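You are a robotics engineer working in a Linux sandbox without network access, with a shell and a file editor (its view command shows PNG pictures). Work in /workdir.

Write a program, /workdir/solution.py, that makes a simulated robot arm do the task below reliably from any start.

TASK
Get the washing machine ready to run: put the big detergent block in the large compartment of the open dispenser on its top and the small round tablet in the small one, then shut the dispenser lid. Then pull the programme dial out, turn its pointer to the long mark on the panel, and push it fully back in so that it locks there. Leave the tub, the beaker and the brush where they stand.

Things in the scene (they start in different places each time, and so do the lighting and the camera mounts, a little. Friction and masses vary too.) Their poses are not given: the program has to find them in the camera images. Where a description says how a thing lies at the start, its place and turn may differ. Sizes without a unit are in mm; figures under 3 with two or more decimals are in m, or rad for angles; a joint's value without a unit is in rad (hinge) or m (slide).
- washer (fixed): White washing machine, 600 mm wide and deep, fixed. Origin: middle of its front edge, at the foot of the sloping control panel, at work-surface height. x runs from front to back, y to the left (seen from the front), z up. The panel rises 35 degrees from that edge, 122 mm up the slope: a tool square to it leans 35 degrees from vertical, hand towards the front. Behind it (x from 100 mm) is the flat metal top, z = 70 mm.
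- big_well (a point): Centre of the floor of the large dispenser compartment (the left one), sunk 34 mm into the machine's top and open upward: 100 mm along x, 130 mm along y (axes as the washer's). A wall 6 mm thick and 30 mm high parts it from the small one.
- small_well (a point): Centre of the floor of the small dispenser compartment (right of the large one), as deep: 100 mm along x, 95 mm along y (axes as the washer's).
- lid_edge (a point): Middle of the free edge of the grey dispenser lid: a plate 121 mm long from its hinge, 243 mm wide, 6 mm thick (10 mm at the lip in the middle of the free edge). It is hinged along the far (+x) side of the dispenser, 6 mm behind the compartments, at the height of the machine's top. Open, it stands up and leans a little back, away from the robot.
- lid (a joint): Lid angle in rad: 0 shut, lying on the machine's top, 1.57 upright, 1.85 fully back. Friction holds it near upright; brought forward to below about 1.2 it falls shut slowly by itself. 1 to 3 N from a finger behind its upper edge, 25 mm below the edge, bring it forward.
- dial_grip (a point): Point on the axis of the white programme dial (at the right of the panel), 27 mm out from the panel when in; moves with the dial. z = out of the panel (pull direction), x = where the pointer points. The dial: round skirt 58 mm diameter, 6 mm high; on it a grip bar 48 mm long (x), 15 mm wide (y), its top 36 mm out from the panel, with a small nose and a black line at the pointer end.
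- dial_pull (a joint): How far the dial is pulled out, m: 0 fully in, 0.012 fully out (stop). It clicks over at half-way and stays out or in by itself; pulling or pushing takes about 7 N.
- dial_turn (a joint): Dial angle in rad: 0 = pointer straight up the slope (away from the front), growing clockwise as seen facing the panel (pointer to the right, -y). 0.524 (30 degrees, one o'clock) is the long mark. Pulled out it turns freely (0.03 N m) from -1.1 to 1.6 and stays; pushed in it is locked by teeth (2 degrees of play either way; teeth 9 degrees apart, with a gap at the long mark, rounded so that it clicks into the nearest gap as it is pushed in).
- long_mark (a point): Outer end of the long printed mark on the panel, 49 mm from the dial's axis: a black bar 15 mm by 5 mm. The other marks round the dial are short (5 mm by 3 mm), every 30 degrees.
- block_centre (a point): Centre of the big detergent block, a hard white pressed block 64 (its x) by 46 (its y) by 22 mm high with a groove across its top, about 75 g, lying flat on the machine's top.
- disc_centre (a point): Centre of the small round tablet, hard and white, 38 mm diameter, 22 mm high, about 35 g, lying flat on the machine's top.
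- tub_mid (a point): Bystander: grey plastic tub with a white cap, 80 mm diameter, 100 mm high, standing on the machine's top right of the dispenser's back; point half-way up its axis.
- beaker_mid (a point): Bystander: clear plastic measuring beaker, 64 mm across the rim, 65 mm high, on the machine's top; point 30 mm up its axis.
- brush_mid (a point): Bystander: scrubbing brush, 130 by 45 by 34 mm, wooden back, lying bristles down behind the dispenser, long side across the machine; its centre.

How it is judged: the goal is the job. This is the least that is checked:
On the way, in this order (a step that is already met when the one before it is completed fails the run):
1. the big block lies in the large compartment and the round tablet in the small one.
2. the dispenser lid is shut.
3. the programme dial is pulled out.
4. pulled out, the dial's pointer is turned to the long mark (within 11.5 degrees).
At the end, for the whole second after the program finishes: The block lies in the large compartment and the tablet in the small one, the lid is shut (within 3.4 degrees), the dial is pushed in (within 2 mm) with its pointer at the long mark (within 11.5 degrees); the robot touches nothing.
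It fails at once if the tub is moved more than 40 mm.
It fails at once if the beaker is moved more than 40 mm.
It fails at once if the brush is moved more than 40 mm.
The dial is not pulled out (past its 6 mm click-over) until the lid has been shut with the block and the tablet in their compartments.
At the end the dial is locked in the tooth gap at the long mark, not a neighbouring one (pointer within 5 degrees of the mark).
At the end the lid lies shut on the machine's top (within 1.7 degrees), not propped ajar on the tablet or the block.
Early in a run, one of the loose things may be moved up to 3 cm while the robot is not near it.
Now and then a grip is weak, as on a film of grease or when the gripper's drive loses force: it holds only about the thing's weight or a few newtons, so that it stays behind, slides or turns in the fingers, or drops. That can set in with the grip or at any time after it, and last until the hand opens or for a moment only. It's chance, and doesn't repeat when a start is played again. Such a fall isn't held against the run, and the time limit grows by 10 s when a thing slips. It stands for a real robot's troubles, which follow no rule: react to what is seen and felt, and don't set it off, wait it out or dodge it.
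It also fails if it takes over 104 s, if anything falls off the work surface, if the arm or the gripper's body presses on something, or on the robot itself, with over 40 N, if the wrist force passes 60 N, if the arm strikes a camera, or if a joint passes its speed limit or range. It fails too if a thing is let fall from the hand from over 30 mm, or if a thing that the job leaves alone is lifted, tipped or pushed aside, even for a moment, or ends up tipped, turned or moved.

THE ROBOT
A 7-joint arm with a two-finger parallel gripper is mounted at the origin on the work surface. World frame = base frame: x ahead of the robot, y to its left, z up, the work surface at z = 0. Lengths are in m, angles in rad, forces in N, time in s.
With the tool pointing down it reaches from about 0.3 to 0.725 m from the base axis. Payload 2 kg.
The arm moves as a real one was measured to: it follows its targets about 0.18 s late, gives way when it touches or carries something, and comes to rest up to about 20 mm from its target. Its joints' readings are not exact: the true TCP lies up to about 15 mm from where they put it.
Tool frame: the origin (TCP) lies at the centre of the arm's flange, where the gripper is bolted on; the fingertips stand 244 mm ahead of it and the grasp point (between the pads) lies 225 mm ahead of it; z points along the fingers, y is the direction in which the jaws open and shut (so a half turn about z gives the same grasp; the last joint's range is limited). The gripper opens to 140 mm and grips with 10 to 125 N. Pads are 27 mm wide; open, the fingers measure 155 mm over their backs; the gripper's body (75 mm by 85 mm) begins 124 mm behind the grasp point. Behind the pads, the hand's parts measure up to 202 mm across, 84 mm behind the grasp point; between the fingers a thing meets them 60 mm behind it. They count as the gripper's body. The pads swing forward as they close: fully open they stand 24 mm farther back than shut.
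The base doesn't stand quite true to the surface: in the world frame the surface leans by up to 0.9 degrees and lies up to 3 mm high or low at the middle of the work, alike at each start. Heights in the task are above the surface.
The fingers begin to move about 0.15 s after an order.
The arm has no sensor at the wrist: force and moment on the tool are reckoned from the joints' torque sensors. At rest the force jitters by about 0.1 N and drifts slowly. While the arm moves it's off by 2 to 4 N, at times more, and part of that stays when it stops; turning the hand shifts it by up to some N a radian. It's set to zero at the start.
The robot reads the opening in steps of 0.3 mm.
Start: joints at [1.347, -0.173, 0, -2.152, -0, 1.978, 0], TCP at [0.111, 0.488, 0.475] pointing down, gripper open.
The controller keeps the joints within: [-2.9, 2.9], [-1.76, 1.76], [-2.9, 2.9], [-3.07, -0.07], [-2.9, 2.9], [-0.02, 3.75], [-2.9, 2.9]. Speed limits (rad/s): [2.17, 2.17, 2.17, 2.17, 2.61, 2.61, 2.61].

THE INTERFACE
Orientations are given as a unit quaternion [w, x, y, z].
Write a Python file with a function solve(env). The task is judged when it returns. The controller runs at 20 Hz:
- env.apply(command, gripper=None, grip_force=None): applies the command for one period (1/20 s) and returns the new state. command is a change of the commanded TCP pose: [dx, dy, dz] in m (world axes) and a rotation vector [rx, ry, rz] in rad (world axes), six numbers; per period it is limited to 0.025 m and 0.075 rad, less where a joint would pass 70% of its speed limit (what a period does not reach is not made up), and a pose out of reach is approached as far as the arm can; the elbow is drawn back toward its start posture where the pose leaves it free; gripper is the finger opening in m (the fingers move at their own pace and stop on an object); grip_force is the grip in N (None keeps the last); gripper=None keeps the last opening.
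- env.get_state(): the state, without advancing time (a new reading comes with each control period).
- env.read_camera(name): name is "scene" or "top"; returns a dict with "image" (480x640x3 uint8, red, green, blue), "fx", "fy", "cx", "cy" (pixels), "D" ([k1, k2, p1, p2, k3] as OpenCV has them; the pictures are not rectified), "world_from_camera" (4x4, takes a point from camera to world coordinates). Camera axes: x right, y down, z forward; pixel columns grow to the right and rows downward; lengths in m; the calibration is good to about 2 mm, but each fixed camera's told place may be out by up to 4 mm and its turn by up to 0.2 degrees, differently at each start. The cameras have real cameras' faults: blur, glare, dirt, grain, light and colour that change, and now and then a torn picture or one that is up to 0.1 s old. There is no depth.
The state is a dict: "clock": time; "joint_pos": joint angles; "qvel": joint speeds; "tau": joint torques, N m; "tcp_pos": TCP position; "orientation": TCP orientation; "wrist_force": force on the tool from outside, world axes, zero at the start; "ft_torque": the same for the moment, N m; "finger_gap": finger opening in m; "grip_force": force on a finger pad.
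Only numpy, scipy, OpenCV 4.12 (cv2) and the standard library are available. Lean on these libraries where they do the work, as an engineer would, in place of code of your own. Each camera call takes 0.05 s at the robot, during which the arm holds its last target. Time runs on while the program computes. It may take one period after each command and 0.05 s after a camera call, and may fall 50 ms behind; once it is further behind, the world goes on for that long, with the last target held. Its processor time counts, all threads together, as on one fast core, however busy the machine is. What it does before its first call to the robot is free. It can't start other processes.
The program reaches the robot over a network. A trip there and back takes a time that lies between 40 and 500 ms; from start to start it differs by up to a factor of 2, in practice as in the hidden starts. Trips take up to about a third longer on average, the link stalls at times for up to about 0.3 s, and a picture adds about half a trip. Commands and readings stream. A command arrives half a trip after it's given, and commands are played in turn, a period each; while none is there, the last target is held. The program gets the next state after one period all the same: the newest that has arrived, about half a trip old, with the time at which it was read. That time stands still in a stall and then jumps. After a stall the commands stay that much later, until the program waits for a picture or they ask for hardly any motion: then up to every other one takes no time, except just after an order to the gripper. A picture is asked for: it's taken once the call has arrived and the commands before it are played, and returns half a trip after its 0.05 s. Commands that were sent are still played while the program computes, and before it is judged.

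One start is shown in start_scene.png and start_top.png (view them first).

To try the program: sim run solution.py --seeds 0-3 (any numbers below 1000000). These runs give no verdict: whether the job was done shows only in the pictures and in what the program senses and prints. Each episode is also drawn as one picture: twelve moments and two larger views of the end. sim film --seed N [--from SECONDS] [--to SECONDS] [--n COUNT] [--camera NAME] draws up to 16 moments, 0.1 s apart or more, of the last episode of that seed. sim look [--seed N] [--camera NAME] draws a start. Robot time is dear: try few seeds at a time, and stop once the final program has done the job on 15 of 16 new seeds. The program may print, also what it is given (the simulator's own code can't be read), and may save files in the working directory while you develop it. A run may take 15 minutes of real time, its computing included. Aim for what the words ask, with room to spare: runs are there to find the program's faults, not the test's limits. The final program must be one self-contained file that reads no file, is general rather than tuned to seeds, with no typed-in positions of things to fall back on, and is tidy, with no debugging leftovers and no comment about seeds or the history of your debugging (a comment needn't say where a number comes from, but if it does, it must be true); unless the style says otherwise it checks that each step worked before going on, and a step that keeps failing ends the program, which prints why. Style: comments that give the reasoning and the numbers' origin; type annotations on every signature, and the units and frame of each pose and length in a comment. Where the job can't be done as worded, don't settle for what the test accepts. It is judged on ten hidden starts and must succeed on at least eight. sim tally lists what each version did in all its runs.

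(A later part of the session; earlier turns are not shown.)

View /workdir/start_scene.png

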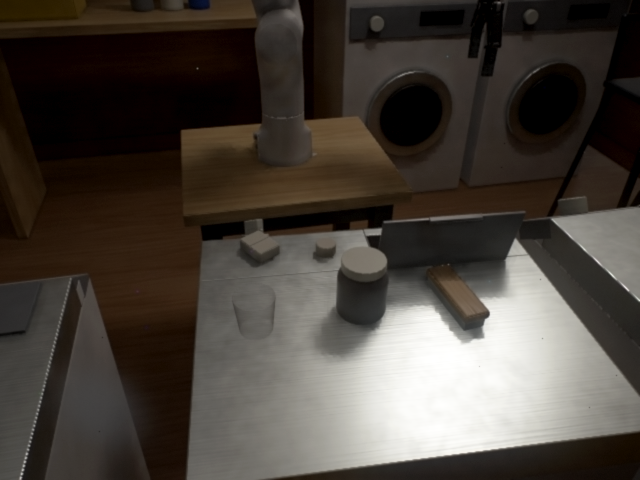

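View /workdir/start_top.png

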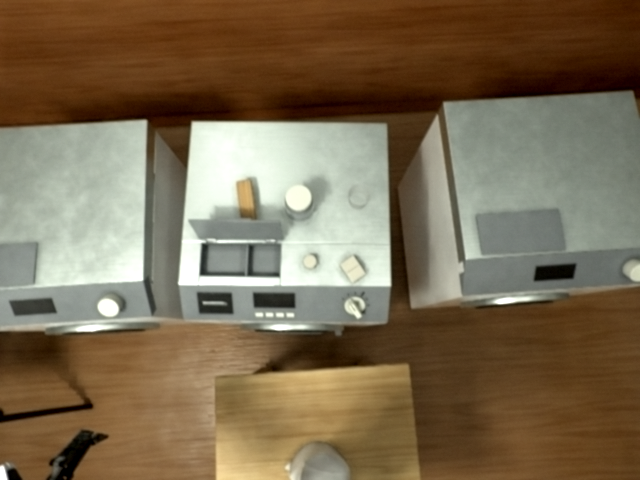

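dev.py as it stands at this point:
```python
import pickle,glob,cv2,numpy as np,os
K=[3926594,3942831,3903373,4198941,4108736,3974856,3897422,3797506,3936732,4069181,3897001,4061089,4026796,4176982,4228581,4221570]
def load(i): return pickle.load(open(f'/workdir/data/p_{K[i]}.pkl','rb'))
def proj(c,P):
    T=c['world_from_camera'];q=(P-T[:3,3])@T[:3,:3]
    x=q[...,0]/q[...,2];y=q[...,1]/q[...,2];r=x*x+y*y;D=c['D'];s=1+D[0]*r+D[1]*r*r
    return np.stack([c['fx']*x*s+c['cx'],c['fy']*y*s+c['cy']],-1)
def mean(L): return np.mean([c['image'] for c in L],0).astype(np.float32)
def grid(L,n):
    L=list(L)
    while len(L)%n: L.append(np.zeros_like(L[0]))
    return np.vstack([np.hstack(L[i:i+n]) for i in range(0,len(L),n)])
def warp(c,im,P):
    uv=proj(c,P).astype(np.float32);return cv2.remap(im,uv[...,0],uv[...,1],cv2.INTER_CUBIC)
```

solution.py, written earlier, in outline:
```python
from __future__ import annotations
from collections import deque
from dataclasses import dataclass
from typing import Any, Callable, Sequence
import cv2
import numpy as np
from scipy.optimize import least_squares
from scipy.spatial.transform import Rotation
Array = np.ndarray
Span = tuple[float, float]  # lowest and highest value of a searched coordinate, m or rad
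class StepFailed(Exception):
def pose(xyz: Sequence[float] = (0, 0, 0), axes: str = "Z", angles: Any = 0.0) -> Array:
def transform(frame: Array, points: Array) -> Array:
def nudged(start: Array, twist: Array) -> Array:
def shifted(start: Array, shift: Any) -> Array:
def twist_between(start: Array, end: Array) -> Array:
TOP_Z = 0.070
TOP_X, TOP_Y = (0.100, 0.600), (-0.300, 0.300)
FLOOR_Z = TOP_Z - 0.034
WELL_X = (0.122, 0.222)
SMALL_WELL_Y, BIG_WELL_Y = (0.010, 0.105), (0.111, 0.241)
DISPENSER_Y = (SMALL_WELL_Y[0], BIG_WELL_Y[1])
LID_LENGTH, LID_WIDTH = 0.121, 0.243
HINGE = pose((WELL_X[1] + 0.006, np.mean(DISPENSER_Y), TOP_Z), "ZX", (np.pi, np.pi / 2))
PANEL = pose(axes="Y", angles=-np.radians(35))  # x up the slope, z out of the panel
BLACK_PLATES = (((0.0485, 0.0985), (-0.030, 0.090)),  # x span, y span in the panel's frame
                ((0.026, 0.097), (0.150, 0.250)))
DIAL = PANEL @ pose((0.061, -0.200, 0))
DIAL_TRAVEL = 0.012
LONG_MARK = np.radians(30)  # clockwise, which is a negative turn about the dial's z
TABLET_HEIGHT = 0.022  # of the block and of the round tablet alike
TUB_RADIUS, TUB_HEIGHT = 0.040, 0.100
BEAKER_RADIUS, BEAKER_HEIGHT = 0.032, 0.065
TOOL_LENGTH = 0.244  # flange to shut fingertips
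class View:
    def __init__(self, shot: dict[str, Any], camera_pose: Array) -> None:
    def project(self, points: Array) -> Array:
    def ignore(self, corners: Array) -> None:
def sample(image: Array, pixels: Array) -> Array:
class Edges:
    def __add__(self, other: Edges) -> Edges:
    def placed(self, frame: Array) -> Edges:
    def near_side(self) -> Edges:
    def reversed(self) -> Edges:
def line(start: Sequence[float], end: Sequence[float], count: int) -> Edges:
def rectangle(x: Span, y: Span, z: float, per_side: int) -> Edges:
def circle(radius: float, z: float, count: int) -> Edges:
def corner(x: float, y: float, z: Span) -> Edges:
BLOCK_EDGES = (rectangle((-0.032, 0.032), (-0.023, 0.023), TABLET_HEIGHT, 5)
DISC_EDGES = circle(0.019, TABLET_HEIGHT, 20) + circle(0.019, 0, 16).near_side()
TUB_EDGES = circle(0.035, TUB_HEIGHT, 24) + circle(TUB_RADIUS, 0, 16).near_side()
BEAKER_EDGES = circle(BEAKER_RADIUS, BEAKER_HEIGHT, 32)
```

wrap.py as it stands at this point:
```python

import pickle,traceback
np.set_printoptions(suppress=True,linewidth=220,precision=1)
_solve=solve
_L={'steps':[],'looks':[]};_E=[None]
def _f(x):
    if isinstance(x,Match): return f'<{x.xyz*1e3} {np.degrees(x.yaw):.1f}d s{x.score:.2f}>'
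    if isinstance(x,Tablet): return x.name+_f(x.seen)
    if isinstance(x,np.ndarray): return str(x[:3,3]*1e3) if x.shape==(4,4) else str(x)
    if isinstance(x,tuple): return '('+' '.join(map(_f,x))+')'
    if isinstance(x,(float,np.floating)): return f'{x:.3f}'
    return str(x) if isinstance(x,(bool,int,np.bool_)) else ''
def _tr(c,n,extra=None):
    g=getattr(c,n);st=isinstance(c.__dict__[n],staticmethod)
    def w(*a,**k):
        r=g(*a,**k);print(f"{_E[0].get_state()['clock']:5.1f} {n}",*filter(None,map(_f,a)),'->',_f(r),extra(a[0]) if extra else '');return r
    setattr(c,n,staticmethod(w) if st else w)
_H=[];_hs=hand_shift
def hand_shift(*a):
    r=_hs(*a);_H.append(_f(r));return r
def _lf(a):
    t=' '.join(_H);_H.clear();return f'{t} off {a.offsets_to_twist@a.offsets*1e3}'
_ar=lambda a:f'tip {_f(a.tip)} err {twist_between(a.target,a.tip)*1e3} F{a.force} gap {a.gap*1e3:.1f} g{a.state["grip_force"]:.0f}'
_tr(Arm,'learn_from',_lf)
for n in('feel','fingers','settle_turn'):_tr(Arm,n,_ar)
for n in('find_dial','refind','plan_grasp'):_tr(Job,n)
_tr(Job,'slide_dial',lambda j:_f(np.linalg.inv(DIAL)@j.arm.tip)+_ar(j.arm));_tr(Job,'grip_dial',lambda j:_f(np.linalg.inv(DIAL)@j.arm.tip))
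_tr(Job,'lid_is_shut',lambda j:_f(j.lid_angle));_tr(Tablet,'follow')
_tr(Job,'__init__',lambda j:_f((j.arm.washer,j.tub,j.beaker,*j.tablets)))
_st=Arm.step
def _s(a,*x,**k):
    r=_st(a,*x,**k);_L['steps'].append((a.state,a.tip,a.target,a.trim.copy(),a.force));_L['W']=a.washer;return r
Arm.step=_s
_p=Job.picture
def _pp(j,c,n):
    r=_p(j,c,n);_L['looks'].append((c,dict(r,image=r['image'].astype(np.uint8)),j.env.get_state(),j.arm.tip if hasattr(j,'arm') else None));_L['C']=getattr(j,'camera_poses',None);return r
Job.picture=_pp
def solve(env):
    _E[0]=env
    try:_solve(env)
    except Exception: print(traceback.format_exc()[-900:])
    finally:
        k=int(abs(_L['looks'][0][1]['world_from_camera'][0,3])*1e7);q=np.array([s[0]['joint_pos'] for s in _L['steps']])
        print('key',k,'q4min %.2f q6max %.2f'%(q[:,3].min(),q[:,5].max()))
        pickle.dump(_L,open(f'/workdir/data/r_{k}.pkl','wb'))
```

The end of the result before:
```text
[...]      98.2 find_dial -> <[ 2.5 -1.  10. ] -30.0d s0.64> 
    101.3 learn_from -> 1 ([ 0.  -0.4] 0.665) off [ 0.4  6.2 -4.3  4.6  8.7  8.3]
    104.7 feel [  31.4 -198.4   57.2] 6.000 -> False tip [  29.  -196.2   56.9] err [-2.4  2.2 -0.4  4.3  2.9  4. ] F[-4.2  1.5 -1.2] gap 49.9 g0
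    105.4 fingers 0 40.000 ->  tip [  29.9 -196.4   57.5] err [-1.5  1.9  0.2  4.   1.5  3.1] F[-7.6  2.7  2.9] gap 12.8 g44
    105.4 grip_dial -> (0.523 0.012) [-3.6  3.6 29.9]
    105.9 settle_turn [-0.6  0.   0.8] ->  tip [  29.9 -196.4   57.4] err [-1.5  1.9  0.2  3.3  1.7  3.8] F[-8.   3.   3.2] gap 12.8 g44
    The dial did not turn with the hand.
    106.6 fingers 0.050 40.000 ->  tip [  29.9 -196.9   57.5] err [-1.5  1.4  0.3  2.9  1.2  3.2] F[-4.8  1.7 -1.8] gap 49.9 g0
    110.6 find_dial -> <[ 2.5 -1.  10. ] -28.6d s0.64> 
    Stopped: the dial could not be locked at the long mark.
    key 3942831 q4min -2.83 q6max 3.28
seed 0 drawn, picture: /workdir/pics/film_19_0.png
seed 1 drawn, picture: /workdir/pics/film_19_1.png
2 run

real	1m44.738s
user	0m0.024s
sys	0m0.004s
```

```bash
cd /workdir; cat > plot.py <<'E'
from dev import *
from solution import *
import sys
k=int(sys.argv[1]);k=K[k] if k<16 else k
L=pickle.load(open(f'data/r_{k}.pkl','rb'));S=L['steps'];t=np.array([s[0]['clock'] for s in S])
t0,t1=(float(sys.argv[2]),float(sys.argv[3])) if len(sys.argv)>2 else (0,t[-1])
rows=[('tip/target',np.array([np.r_[s[1][:3,3],s[2][:3,3]] for s in S])*1e3,None),('err mm',np.array([twist_between(s[2],s[1])[:3] for s in S])*1e3,20),('trim',np.array([s[3][:3] for s in S])*1e3,30),('rot err mrad',np.array([twist_between(s[2],s[1])[3:] for s in S])*1e3,60),('rot trim',np.array([s[3][3:] for s in S])*1e3,None),('F',np.array([s[0]['wrist_force'] for s in S]),None),('q',np.array([s[0]['joint_pos'] for s in S]),None),('gap,grip',np.array([[s[0]['finger_gap']*1e3,s[0]['grip_force']] for s in S]),None)]
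C=[(0,0,255),(0,150,0),(255,0,0),(150,150,255),(120,220,120),(255,170,170),(0,0,0)];out=[];m=(t>=t0)&(t<=t1);W,H=1900,170
for n,v,r in rows:
    im=np.full((H,W,3),255,np.uint8);v=v[m];lo,hi=(-r,r) if r else (v.min(),v.max()+1e-9);Y=lambda a:(H-5-(np.clip(a,lo,hi)-lo)/(hi-lo)*(H-10));X=lambda a:(a-t0)/(t1-t0)*W
    for a in range(int(t0),int(t1)+1,5 if t1-t0>45 else 1): cv2.line(im,(int(X(a)),0),(int(X(a)),H),(220,)*3);cv2.putText(im,str(a),(int(X(a)),H-3),0,.4,(0,0,0))
    cv2.line(im,(0,int(Y(0))),(W,int(Y(0))),(180,)*3);im[0]=0
    for j in range(v.shape[1]): cv2.polylines(im,[np.c_[X(t[m]),Y(v[:,j])].astype(np.int32)],False,C[j],1,cv2.LINE_AA)
    cv2.putText(im,f'{n} {lo:.1f}..{hi:.1f}',(5,15),0,.5,(0,0,0));out.append(im)
cv2.imwrite('t.png',np.vstack(out))
E
python3 plot.py 0
```

View /workdir/t.png

View /workdir/pics/film_19_0.png

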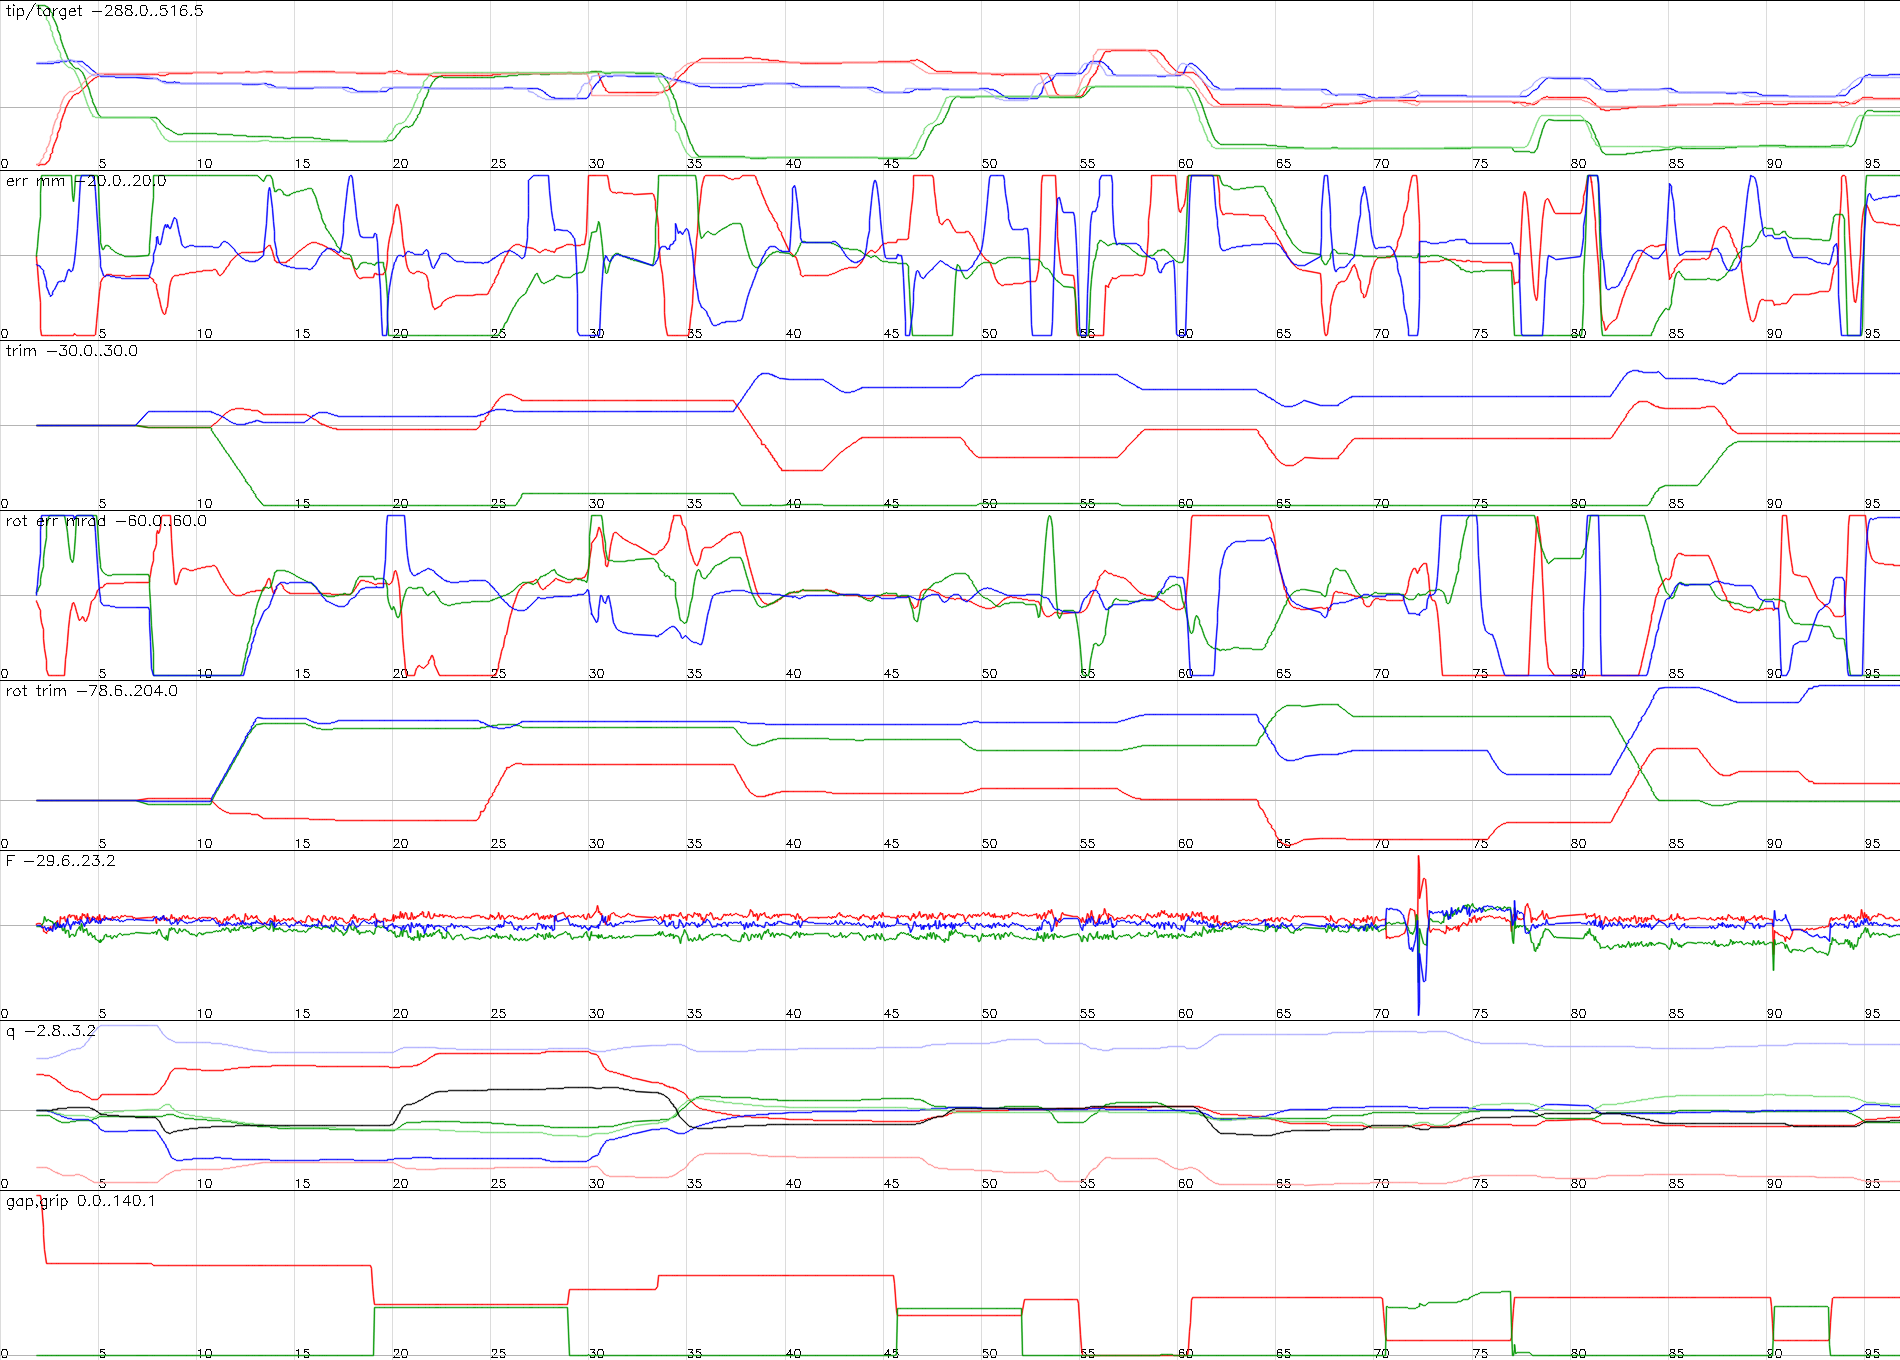

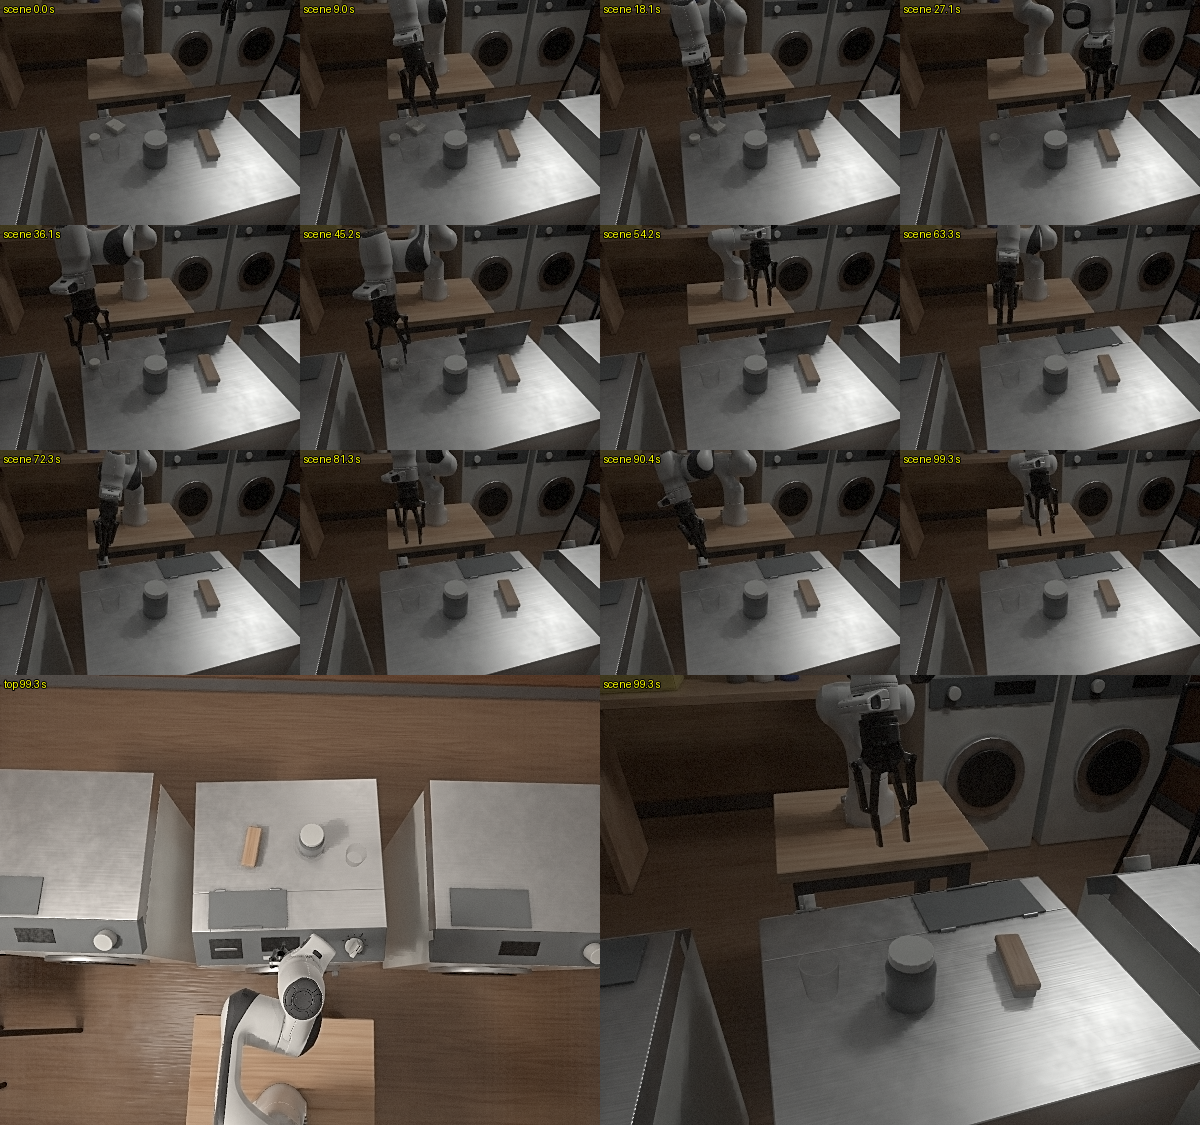

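```bash
cd /workdir; export OMP_NUM_THREADS=1 OPENBLAS_NUM_THREADS=1; cat > v9.py <<'E'
from dev import *
from solution import *
np.set_printoptions(suppress=True,linewidth=200,precision=2)
VL=np.array([2.17]*4+[2.61]*3)*.05;q0=np.array(START_JOINTS,float)
def FJ(q):
    F=joint_frames(q);return F[-1],np.c_[np.cross(F[:,:3,2],F[-1,:3,3]-F[:,:3,3]),F[:,:3,2]].T
L=pickle.load(open(f'data/r_{K[0]}.pkl','rb'));S=L['steps']
C=[joint_frames(q0)[-1]]+[L['W']@nudged(s[2],s[3])@np.linalg.inv(FLANGE_TO_TIP) for s in S]
U=[twist_between(a,b) for a,b in zip(C,C[1:])];Q=np.array([s[0]['joint_pos'] for s in S])
for k in(0,.005,.01,.02,.05):
  for lam in(1e-3,.02):
    q=q0.copy();out=[]
    for u in U[:700]:
        T,J=FJ(q);G=nudged(T,u);p=q+k*(np.eye(7)-np.linalg.pinv(J)@J)@(q0-q)
        for i in range(3):
            T,J=FJ(p);p=p+J.T@np.linalg.solve(J@J.T+lam**2*np.eye(6),twist_between(T,G))
        q=q+(p-q)/max(1,(abs(p-q)/VL/.7).max());out.append(q)
    print(k,lam,np.sqrt(((np.array(out)-Q[8:708])**2).mean(0)),out[90],out[150])
print(Q[98],Q[158])
for i in range(0,240,12):print(i,Q[i])
for sd,(a,b) in enumerate([(70.1,73),(62.4,64.6)]):
  for s in pickle.load(open(f'data/r_{K[sd]}.pkl','rb'))['steps'][::2]:
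    if a<s[0]['clock']<b:
        D=np.linalg.inv(DIAL);print('%.2f'%s[0]['clock'],(D@s[2])[2:3,3]*1e3,(D@s[1])[:3,3]*1e3,D[:3,:3]@s[0]['wrist_force'],s[0]['finger_gap'])
E
python3 v9.py
```

```text
0 0.001 [0.87 0.53 0.72 0.34 0.42 0.25 0.34] [ 0.67 -0.21 -0.9  -2.7  -0.4   3.24  0.08] [ 1.71 -0.53 -1.94 -1.96 -0.44  2.24 -0.69]
0 0.02 [0.87 0.52 0.72 0.34 0.42 0.25 0.33] [ 0.67 -0.21 -0.9  -2.7  -0.4   3.24  0.08] [ 1.71 -0.54 -1.94 -1.96 -0.44  2.24 -0.69]
0.005 0.001 [0.73 0.51 0.58 0.23 0.41 0.26 0.23] [ 0.66 -0.21 -0.87 -2.71 -0.34  3.24  0.03] [ 1.68 -0.55 -1.91 -1.97 -0.47  2.25 -0.66]
0.005 0.02 [0.73 0.51 0.58 0.23 0.41 0.26 0.23] [ 0.66 -0.21 -0.87 -2.71 -0.34  3.24  0.03] [ 1.68 -0.56 -1.91 -1.97 -0.47  2.25 -0.66]
0.01 0.001 [0.72 0.5  0.58 0.2  0.4  0.25 0.21] [ 0.65 -0.21 -0.86 -2.71 -0.28  3.24 -0.01] [ 1.64 -0.57 -1.87 -2.   -0.49  2.27 -0.62]
0.01 0.02 [0.72 0.5  0.58 0.2  0.4  0.25 0.21] [ 0.65 -0.21 -0.86 -2.71 -0.28  3.24 -0.01] [ 1.64 -0.57 -1.87 -2.   -0.49  2.27 -0.62]
0.02 0.001 [0.08 0.16 0.1  0.16 0.17 0.19 0.14] [ 0.64 -0.21 -0.83 -2.72 -0.2   3.24 -0.08] [ 1.59 -0.59 -1.81 -2.05 -0.53  2.31 -0.56]
0.02 0.02 [0.08 0.16 0.1  0.16 0.17 0.19 0.15] [ 0.64 -0.21 -0.83 -2.72 -0.2   3.24 -0.08] [ 1.59 -0.59 -1.81 -2.04 -0.53  2.31 -0.56]
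0.05 0.001 [0.09 0.15 0.09 0.12 0.18 0.14 0.13] [ 0.63 -0.21 -0.8  -2.72 -0.08  3.25 -0.18] [ 1.52 -0.63 -1.74 -2.1  -0.61  2.34 -0.46]
0.05 0.02 [0.09 0.15 0.09 0.12 0.18 0.15 0.13] [ 0.63 -0.21 -0.79 -2.72 -0.08  3.25 -0.18] [ 1.52 -0.63 -1.74 -2.09 -0.61  2.34 -0.46]
[ 0.62 -0.21 -0.77 -2.73  0.01  3.23 -0.24] [ 1.53 -0.35 -1.81 -2.24 -0.25  2.56 -0.64]
0 [ 1.35 -0.17 -0.   -2.15 -0.    1.98 -0.  ]
12 [ 1.32 -0.18 -0.02 -2.18 -0.    1.99  0.  ]
24 [ 1.05 -0.42 -0.18 -2.41 -0.13  2.11  0.07]
36 [ 0.76 -0.42 -0.32 -2.45 -0.18  2.29  0.11]
48 [ 0.63 -0.38 -0.32 -2.47 -0.19  2.44  0.12]
60 [ 0.41 -0.3  -0.49 -2.71 -0.23  3.04  0.01]
72 [ 0.61 -0.21 -0.77 -2.73 -0.08  3.23 -0.16]
84 [ 0.62 -0.21 -0.77 -2.73 -0.03  3.23 -0.2 ]
96 [ 0.62 -0.21 -0.77 -2.73  0.01  3.23 -0.23]
108 [ 0.62 -0.21 -0.76 -2.73  0.04  3.23 -0.26]
120 [ 1.05 -0.18 -1.3  -2.46  0.23  2.79 -0.79]
132 [ 1.59 -0.22 -1.87 -2.25 -0.05  2.58 -0.77]
144 [ 1.56 -0.3  -1.84 -2.24 -0.17  2.57 -0.69]
156 [ 1.53 -0.34 -1.81 -2.24 -0.24  2.56 -0.65]
168 [ 1.52 -0.37 -1.79 -2.23 -0.28  2.55 -0.61]
180 [ 1.54 -0.4  -1.8  -2.2  -0.34  2.5  -0.6 ]
192 [ 1.6  -0.46 -1.84 -2.12 -0.42  2.42 -0.58]
204 [ 1.64 -0.53 -1.86 -2.06 -0.48  2.33 -0.58]
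216 [ 1.68 -0.61 -1.87 -1.97 -0.55  2.22 -0.58]
228 [ 1.69 -0.65 -1.89 -1.97 -0.59  2.21 -0.58]
70.14 [16.87] [-2.92 -3.57 18.8 ] [ 1.65 -0.59 -2.68] 0.049941
70.23 [16.87] [-2.51 -3.74 18.82] [ 0.92 -1.88 -1.41] 0.049941
70.31 [16.87] [-2.34 -3.8  18.84] [ 1.18 -1.74 -1.07] 0.049941
70.44 [16.87] [-2.29 -3.79 18.84] [ 1.61 -1.5  -1.09] 0.049104
70.53 [16.87] [-2.29 -3.78 18.84] [ 1.71 -1.19 -1.08] 0.027621
70.64 [16.87] [-2.24 -3.49 19.  ] [-0.5   0.97  7.01] 0.012834
70.73 [16.87] [-2.26 -3.48 19.  ] [-0.25  0.99  6.55] 0.012834
70.80 [16.95] [-2.26 -3.48 18.99] [-0.27  0.78  7.  ] 0.012834
70.89 [17.61] [-2.27 -3.48 18.99] [-0.18  0.4   6.83] 0.012834
71.04 [18.92] [-2.28 -3.49 19.  ] [-0.12  0.52  6.46] 0.012834
71.14 [20.84] [-2.29 -3.51 19.  ] [-0.18  0.86  6.33] 0.012834
71.20 [23.35] [-2.29 -3.51 19.01] [-0.16  0.86  6.17] 0.012834
71.34 [26.39] [-2.27 -3.52 19.02] [-0.29  0.65  5.57] 0.012834
71.43 [29.89] [-2.24 -3.53 19.04] [-0.28  0.5   4.64] 0.012834
71.53 [33.79] [-2.22 -3.51 19.04] [-0.5   0.87  3.83] 0.012834
71.63 [38.01] [-2.25 -3.45 19.09] [-1.   -0.03  0.11] 0.012834
71.74 [42.46] [-2.25 -3.47 19.14] [-0.18 -1.22 -4.67] 0.012834
71.83 [47.05] [-2.24 -3.49 19.19] [-0.6  -2.07 -8.86] 0.012834
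71.93 [51.69] [-2.22 -3.56 19.37] [ 0.12 -2.26 -9.  ] 0.012834
72.03 [56.28] [-2.2  -3.63 20.79] [-0.25 -2.37 -8.96] 0.012834
72.13 [60.73] [-2.15 -3.72 24.39] [-0.61 -0.23 -5.17] 0.012834
72.23 [60.52] [-2.09 -3.8  30.97] [-1.18  2.47  2.85] 0.012834
72.30 [45.34] [-2.64 -3.46 31.86] [  0.6   -3.17 -31.73] 0.012555
72.33 [30.16] [-2.57 -3.44 31.58] [  1.77  -0.99 -12.71] 0.012555
72.53 [27.81] [-2.52 -3.34 31.69] [  1.93  -6.13 -23.91] 0.012555
72.62 [27.81] [-2.53 -3.34 31.69] [  2.02  -6.29 -23.6 ] 0.012555
72.74 [27.81] [-2.58 -3.43 31.38] [ 1.67 -1.21 -3.9 ] 0.012555
72.83 [27.81] [-2.59 -3.36 31.28] [1.59 1.7  4.75] 0.012555
72.93 [27.81] [-2.6  -3.25 31.19] [1.21 1.82 4.64] 0.012555
62.48 [17.2] [-4.2  -6.55 17.88] [-4.17  2.67  9.06] 0.01395
62.59 [18.18] [-4.2  -6.55 17.88] [-4.2   2.42  9.07] 0.01395
62.69 [19.81] [-4.2  -6.55 17.88] [-4.15  2.47  9.13] 0.01395
62.79 [22.03] [-4.19 -6.53 17.87] [-4.04  2.15  8.95] 0.01395
62.90 [24.81] [-4.19 -6.54 17.88] [-4.13  2.2   8.54] 0.01395
62.97 [28.09] [-4.2  -6.54 17.88] [-4.11  2.15  8.  ] 0.01395
63.09 [31.8] [-4.21 -6.55 17.9 ] [-4.19  1.91  7.21] 0.01395
63.19 [35.87] [-4.22 -6.56 17.93] [-4.04  2.02  5.1 ] 0.01395
63.28 [40.21] [-4.21 -6.54 17.99] [-3.6   0.66  1.22] 0.01395
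63.39 [44.74] [-4.23 -6.52 18.06] [-3.79 -0.16 -2.94] 0.01395
63.48 [49.37] [-4.26 -6.51 18.11] [-3.58 -1.47 -7.67] 0.01395
63.59 [53.99] [-4.26 -6.53 18.21] [ -3.62  -2.08 -11.7 ] 0.01395
63.69 [58.52] [-4.09 -6.71 18.94] [-4.16 -1.83 -9.08] 0.01395
63.80 [62.87] [-4.25 -6.73 22.01] [-4.02  4.   -1.63] 0.013671
63.90 [66.94] [-4.31 -6.1  28.58] [-3.46  1.52  3.73] 0.012555
64.00 [57.35] [-4.48 -6.06 30.78] [ -1.93   3.1  -14.35] 0.012555
64.08 [38.17] [-4.42 -5.75 30.96] [ -1.95  -4.22 -29.42] 0.012555
64.19 [28.58] [-4.46 -5.68 30.96] [ -1.75  -5.4  -29.77] 0.012555
64.28 [28.58] [-4.57 -5.59 30.78] [ -1.45  -6.31 -20.08] 0.012555
64.40 [28.58] [-4.5  -5.91 30.45] [-1.39  0.31  3.04] 0.012555
64.48 [28.58] [-4.39 -5.89 30.39] [-0.83  0.97  8.82] 0.012555
64.58 [28.58] [-4.34 -5.87 30.35] [-2.29  1.7   8.79] 0.012555
```

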